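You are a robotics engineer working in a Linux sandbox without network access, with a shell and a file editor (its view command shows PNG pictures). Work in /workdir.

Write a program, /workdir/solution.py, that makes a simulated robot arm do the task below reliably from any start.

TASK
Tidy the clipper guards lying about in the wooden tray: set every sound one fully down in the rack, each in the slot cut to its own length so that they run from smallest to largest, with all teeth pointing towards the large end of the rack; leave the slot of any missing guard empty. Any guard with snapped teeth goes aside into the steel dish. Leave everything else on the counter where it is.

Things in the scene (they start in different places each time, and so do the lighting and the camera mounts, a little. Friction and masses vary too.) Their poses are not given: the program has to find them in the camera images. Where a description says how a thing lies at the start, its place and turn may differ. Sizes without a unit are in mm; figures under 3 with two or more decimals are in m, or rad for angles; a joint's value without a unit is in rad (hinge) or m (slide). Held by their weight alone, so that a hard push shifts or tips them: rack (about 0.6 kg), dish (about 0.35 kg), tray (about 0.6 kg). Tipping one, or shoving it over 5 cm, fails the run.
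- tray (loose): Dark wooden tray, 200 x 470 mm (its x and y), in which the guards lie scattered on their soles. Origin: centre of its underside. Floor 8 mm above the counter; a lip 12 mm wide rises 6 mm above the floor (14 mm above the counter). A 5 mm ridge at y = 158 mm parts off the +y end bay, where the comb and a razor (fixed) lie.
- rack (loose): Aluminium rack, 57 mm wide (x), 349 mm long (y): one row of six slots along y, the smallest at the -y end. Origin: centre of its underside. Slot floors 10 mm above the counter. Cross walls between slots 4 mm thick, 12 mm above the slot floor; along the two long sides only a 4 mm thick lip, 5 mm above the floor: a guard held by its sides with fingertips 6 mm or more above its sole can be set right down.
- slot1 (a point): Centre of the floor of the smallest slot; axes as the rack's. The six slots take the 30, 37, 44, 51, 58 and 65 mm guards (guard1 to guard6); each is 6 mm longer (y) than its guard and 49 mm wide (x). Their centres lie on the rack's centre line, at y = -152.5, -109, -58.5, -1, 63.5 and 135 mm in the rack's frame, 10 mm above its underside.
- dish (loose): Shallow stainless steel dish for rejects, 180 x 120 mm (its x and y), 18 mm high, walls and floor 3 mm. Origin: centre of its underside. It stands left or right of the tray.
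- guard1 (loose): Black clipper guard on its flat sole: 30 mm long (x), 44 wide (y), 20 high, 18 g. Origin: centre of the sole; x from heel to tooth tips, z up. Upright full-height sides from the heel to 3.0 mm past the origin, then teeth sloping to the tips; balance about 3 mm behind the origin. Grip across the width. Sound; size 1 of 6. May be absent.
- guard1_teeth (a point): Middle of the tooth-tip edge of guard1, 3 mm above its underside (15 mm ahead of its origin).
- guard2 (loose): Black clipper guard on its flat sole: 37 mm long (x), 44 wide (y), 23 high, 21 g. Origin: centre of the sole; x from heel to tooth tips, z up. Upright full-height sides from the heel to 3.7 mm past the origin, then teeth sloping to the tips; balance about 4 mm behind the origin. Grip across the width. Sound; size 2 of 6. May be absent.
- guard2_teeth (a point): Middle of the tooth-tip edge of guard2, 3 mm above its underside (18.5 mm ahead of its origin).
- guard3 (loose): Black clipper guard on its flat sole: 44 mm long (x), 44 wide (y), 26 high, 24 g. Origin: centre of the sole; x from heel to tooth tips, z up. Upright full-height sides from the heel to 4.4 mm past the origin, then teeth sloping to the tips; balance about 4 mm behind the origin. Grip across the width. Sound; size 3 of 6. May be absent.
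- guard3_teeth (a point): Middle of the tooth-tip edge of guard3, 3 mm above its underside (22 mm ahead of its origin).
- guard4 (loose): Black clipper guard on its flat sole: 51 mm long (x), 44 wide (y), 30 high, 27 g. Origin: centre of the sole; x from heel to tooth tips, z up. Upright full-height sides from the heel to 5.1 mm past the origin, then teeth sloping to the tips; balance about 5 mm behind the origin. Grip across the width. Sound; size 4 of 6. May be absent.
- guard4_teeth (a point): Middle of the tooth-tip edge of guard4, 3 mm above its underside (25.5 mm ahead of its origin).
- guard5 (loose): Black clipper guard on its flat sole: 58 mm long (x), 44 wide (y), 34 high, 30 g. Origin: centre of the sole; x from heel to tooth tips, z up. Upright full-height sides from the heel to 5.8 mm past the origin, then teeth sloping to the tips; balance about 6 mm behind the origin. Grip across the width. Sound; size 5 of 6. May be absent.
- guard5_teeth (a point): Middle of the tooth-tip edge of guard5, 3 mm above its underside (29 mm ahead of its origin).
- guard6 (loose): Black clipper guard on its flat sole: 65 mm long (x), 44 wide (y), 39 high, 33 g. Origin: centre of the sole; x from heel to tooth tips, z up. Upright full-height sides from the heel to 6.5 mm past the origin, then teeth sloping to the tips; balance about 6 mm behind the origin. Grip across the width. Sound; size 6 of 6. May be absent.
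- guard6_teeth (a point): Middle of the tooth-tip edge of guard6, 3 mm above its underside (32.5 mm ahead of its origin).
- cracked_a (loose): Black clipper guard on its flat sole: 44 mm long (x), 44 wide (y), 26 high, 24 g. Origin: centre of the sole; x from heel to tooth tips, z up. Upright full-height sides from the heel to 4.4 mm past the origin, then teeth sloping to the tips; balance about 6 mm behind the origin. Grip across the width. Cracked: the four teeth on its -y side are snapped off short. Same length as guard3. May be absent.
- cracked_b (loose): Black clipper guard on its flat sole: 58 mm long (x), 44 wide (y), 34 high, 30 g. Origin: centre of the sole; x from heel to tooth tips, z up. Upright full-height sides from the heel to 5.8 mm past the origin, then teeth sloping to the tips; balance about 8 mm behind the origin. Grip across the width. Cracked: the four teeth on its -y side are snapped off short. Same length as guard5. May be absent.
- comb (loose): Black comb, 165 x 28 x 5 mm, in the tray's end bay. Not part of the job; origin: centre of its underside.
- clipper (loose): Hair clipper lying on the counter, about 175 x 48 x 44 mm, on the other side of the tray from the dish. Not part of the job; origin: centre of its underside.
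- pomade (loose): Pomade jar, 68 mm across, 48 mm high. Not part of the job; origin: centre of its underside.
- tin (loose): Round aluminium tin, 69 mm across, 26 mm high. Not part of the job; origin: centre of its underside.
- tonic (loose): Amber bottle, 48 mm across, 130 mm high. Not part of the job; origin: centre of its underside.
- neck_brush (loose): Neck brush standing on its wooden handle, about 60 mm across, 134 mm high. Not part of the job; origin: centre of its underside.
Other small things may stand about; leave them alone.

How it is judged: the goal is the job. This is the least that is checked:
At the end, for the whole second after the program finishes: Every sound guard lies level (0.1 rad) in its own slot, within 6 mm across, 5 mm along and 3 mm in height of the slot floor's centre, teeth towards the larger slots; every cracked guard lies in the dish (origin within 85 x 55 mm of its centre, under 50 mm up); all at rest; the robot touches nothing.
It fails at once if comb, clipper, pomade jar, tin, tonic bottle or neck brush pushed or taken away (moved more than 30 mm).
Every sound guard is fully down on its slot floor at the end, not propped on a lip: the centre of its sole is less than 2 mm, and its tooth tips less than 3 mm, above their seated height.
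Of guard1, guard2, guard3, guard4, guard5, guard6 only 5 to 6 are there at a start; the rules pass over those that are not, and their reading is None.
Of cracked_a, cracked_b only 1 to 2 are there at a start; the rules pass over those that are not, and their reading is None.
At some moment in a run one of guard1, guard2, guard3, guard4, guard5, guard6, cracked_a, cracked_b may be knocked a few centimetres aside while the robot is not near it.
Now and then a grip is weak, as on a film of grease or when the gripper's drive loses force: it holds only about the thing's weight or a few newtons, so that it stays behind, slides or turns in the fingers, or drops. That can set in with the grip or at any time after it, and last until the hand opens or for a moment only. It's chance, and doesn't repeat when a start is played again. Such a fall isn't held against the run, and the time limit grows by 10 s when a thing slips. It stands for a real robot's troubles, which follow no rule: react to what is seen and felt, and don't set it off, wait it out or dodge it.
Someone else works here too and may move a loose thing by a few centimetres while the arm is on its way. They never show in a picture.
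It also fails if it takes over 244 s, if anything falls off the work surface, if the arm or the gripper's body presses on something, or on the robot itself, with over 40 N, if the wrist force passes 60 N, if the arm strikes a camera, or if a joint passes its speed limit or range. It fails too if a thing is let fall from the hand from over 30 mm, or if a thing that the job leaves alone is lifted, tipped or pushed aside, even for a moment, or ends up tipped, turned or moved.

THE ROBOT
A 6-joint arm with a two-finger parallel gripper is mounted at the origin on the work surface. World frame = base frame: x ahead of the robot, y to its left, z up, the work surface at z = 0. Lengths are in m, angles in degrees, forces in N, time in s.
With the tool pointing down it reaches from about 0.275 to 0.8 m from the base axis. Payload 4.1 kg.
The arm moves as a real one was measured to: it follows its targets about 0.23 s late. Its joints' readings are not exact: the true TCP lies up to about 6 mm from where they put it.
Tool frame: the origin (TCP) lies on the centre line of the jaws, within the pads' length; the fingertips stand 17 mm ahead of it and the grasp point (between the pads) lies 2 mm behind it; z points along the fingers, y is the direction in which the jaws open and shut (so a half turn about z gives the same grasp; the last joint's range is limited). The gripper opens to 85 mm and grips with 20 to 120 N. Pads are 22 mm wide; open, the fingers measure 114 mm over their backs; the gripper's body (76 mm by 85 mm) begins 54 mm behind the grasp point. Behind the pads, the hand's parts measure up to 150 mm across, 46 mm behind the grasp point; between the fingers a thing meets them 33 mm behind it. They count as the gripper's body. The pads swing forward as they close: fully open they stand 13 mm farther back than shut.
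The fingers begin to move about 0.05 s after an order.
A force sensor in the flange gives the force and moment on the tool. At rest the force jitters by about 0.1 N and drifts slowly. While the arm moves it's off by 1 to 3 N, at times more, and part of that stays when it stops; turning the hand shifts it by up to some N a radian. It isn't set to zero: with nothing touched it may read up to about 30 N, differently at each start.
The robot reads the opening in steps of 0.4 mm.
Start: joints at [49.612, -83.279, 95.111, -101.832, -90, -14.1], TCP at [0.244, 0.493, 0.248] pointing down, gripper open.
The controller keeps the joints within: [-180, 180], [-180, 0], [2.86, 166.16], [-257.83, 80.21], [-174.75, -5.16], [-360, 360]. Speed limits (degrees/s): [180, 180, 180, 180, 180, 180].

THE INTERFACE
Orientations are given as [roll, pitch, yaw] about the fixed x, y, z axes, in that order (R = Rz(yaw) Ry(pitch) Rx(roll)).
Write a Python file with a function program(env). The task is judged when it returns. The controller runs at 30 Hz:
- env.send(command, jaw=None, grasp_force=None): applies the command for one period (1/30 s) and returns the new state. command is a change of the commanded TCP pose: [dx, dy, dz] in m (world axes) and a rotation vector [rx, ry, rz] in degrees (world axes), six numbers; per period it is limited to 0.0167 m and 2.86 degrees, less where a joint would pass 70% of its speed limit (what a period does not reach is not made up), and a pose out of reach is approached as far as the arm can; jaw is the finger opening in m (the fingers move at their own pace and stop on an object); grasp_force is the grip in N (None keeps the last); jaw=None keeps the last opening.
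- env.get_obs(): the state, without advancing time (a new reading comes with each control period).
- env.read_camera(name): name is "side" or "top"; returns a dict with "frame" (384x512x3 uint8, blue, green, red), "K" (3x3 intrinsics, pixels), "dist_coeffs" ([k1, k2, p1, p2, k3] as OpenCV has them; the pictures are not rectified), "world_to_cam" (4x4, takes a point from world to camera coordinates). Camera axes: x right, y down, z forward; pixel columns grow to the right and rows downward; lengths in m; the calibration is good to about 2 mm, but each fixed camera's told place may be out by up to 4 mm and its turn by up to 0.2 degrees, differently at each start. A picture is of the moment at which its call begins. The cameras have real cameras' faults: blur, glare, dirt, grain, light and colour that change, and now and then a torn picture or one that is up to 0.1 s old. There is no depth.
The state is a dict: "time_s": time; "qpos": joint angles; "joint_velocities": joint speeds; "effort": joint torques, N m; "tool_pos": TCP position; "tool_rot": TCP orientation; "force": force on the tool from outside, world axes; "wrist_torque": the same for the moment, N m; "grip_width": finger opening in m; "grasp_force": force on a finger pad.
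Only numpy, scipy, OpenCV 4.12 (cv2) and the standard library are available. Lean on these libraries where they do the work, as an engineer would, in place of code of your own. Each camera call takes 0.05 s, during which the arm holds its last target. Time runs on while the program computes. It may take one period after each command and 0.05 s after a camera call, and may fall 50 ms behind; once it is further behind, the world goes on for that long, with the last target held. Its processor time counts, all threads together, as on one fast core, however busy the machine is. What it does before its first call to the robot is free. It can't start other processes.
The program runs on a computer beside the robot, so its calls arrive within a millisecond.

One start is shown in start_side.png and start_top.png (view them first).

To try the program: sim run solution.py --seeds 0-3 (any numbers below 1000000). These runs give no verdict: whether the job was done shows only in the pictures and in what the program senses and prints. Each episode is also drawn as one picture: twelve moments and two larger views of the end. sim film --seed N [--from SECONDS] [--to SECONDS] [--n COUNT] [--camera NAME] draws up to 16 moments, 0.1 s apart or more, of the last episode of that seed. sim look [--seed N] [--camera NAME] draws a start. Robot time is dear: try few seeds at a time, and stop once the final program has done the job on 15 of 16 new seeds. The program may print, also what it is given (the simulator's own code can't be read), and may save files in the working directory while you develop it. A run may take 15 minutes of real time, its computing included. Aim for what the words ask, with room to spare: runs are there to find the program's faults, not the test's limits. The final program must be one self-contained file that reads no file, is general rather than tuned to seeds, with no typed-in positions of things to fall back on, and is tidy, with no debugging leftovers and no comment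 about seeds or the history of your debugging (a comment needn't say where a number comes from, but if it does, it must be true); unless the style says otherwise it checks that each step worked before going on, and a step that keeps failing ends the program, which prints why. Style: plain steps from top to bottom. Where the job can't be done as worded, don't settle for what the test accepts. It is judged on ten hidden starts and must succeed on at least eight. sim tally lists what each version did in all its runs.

View /workdir/start_side.png

View /workdir/start_top.png

```bash
cd /workdir; ls -la; sim --help; sim run --help; sim look --help; sim film --help; nproc; python3 -c "import cv2,scipy,sys;print(cv2.__version__,scipy.__version__,sys.version)"; python3 -c "import matplotlib"
```

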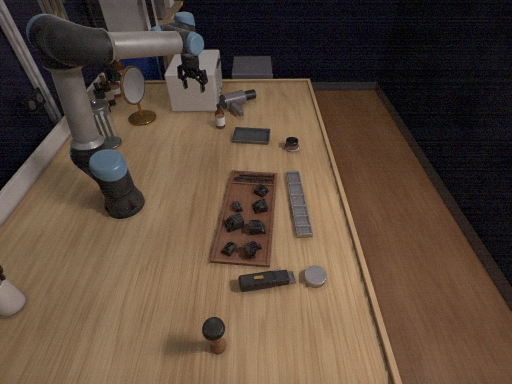

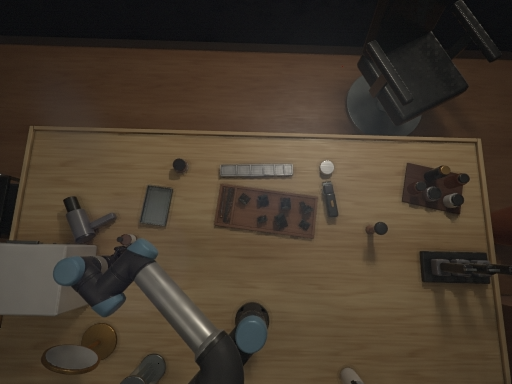

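```text
total 540
drwxr-xr-x  3 agent agent   4096 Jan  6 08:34 .
drwxr-xr-x 23 root  root    4096 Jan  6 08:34 ..
drwxr-xr-x  2 agent agent   4096 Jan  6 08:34 pics
-rw-r--r--  1 agent agent 328681 Jan  1  1970 start_side.png
-rw-r--r--  1 agent agent 206562 Jan  1  1970 start_top.png
usage: sim [-h] {run,look,film,tally} ...

positional arguments:
  {run,look,film,tally}

options:
  -h, --help            show this help message and exit
usage: sim run [-h] [--seeds SEEDS] [--film] program

positional arguments:
  program

options:
  -h, --help     show this help message and exit
  --seeds SEEDS
  --film
usage: sim look [-h] [--seed SEED] [--camera CAMERA]

options:
  -h, --help       show this help message and exit
  --seed SEED
  --camera CAMERA
usage: sim film [-h] [--seed SEED] [--from START] [--to STOP] [--n N]
                [--camera CAMERA]

options:
  -h, --help       show this help message and exit
  --seed SEED
  --from START
  --to STOP
  --n N
  --camera CAMERA
4
4.12.0 1.16.1 3.13.15 (main, Aug  5 2026, 12:25:43) [GCC 15.3.0]
Traceback (most recent call last):
  File "<string>", line 1, in <module>
    import matplotlib
ModuleNotFoundError: No module named 'matplotlib'
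```

```bash
cd /workdir; mkdir -p d; cat > cap.py <<'E'
import numpy as np, pickle, time, os
def program(env):
    o=env.get_obs(); print(o)
    D={}
    for c in ('side','top'):
        D[c]=[env.read_camera(c) for i in range(12)]
        f=D[c][0]; print(c,{k:v for k,v in f.items() if k!='frame'})
    print(env.get_obs()['time_s'])
    n=len([x for x in os.listdir('/workdir/d') if x.startswith('cap')])
    pickle.dump(D,open('/workdir/d/cap%d.pk'%n,'wb'))
E
sim run cap.py --seeds 0; ls d pics; sim look --seed 1; sim tally
```

```text
seed 0: ran (2.5 s)
  peaks (forces smoothed over 0.04 s; joint_speed as a share of its limit): {'wrist_N': 0.01, 'joint_speed': 0.0}
  printed:
    {'time_s': 0.0, 'qpos': array([  49.61149875,  -83.28010307,   95.11282746, -101.83155975,
            -90.00021046,  -14.10301235]), 'joint_velocities': array([ 0.02915077, -0.01155372, -0.13069103,  0.00741671, -0.10096569,
           -0.0155572 ]), 'effort': array([ 1.13985472e-02, -2.81403955e+01, -2.26280980e+01, -2.51358353e+00,
            2.38183377e-03,  5.51372393e-03]), 'tool_pos': array([0.24356058, 0.49309829, 0.24829665]), 'tool_rot': array([-1.79999920e+02,  1.18081814e-03,  6.37145111e+01]), 'force': array([ 3.24796222,  5.93092352, -9.91441555]), 'wrist_torque': array([ 0.13948797, -0.18508052, -0.06412505]), 'grasp_force': 0.0, 'grip_width': 0.08532000000000001}
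    side {'K': array([[312.56 ,   0.   , 259.212],
           [  0.   , 312.12 , 193.892],
           [  0.   ,   0.   ,   1.   ]]), 'dist_coeffs': array([-0.05513,  0.06234, -0.00062,  0.00087, -0.02063]), 'world_to_cam': array([[ 0.99895082, -0.04521016,  0.00730035, -0.55386966],
           [-0.02669861, -0.70445161, -0.70924968,  0.0246219 ],
           [ 0.03720803,  0.70831064, -0.70491957,  1.21278018],
           [ 0.        ,  0.        ,  0.        ,  1.        ]])}
    top {'K': array([[279.47733333,   0.        , 258.604     ],
           [  0.        , 279.47733333, 194.68933333],
           [  0.        ,   0.        ,   1.        ]]), 'dist_coeffs': array([0., 0., 0., 0., 0.]), 'world_to_cam': array([[-0.00588253, -0.99998156,  0.00150991, -0.02595575],
           [-0.98508801,  0.00553527, -0.17196212,  0.54915224],
           [ 0.17195059, -0.00249897, -0.98510241,  1.22257402],
           [ 0.        ,  0.        ,  0.        ,  1.        ]])}
    1.2
1 run
d:
cap0.pk

pics:
picture: /workdir/pics/look_1.png
version 1, cap.py: 1 runs, on seeds 0; peak wrist force 0 N, highest fall 0 mm, largest shift of a thing to be left alone 0 mm
The program as it stands hasn't run.
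```

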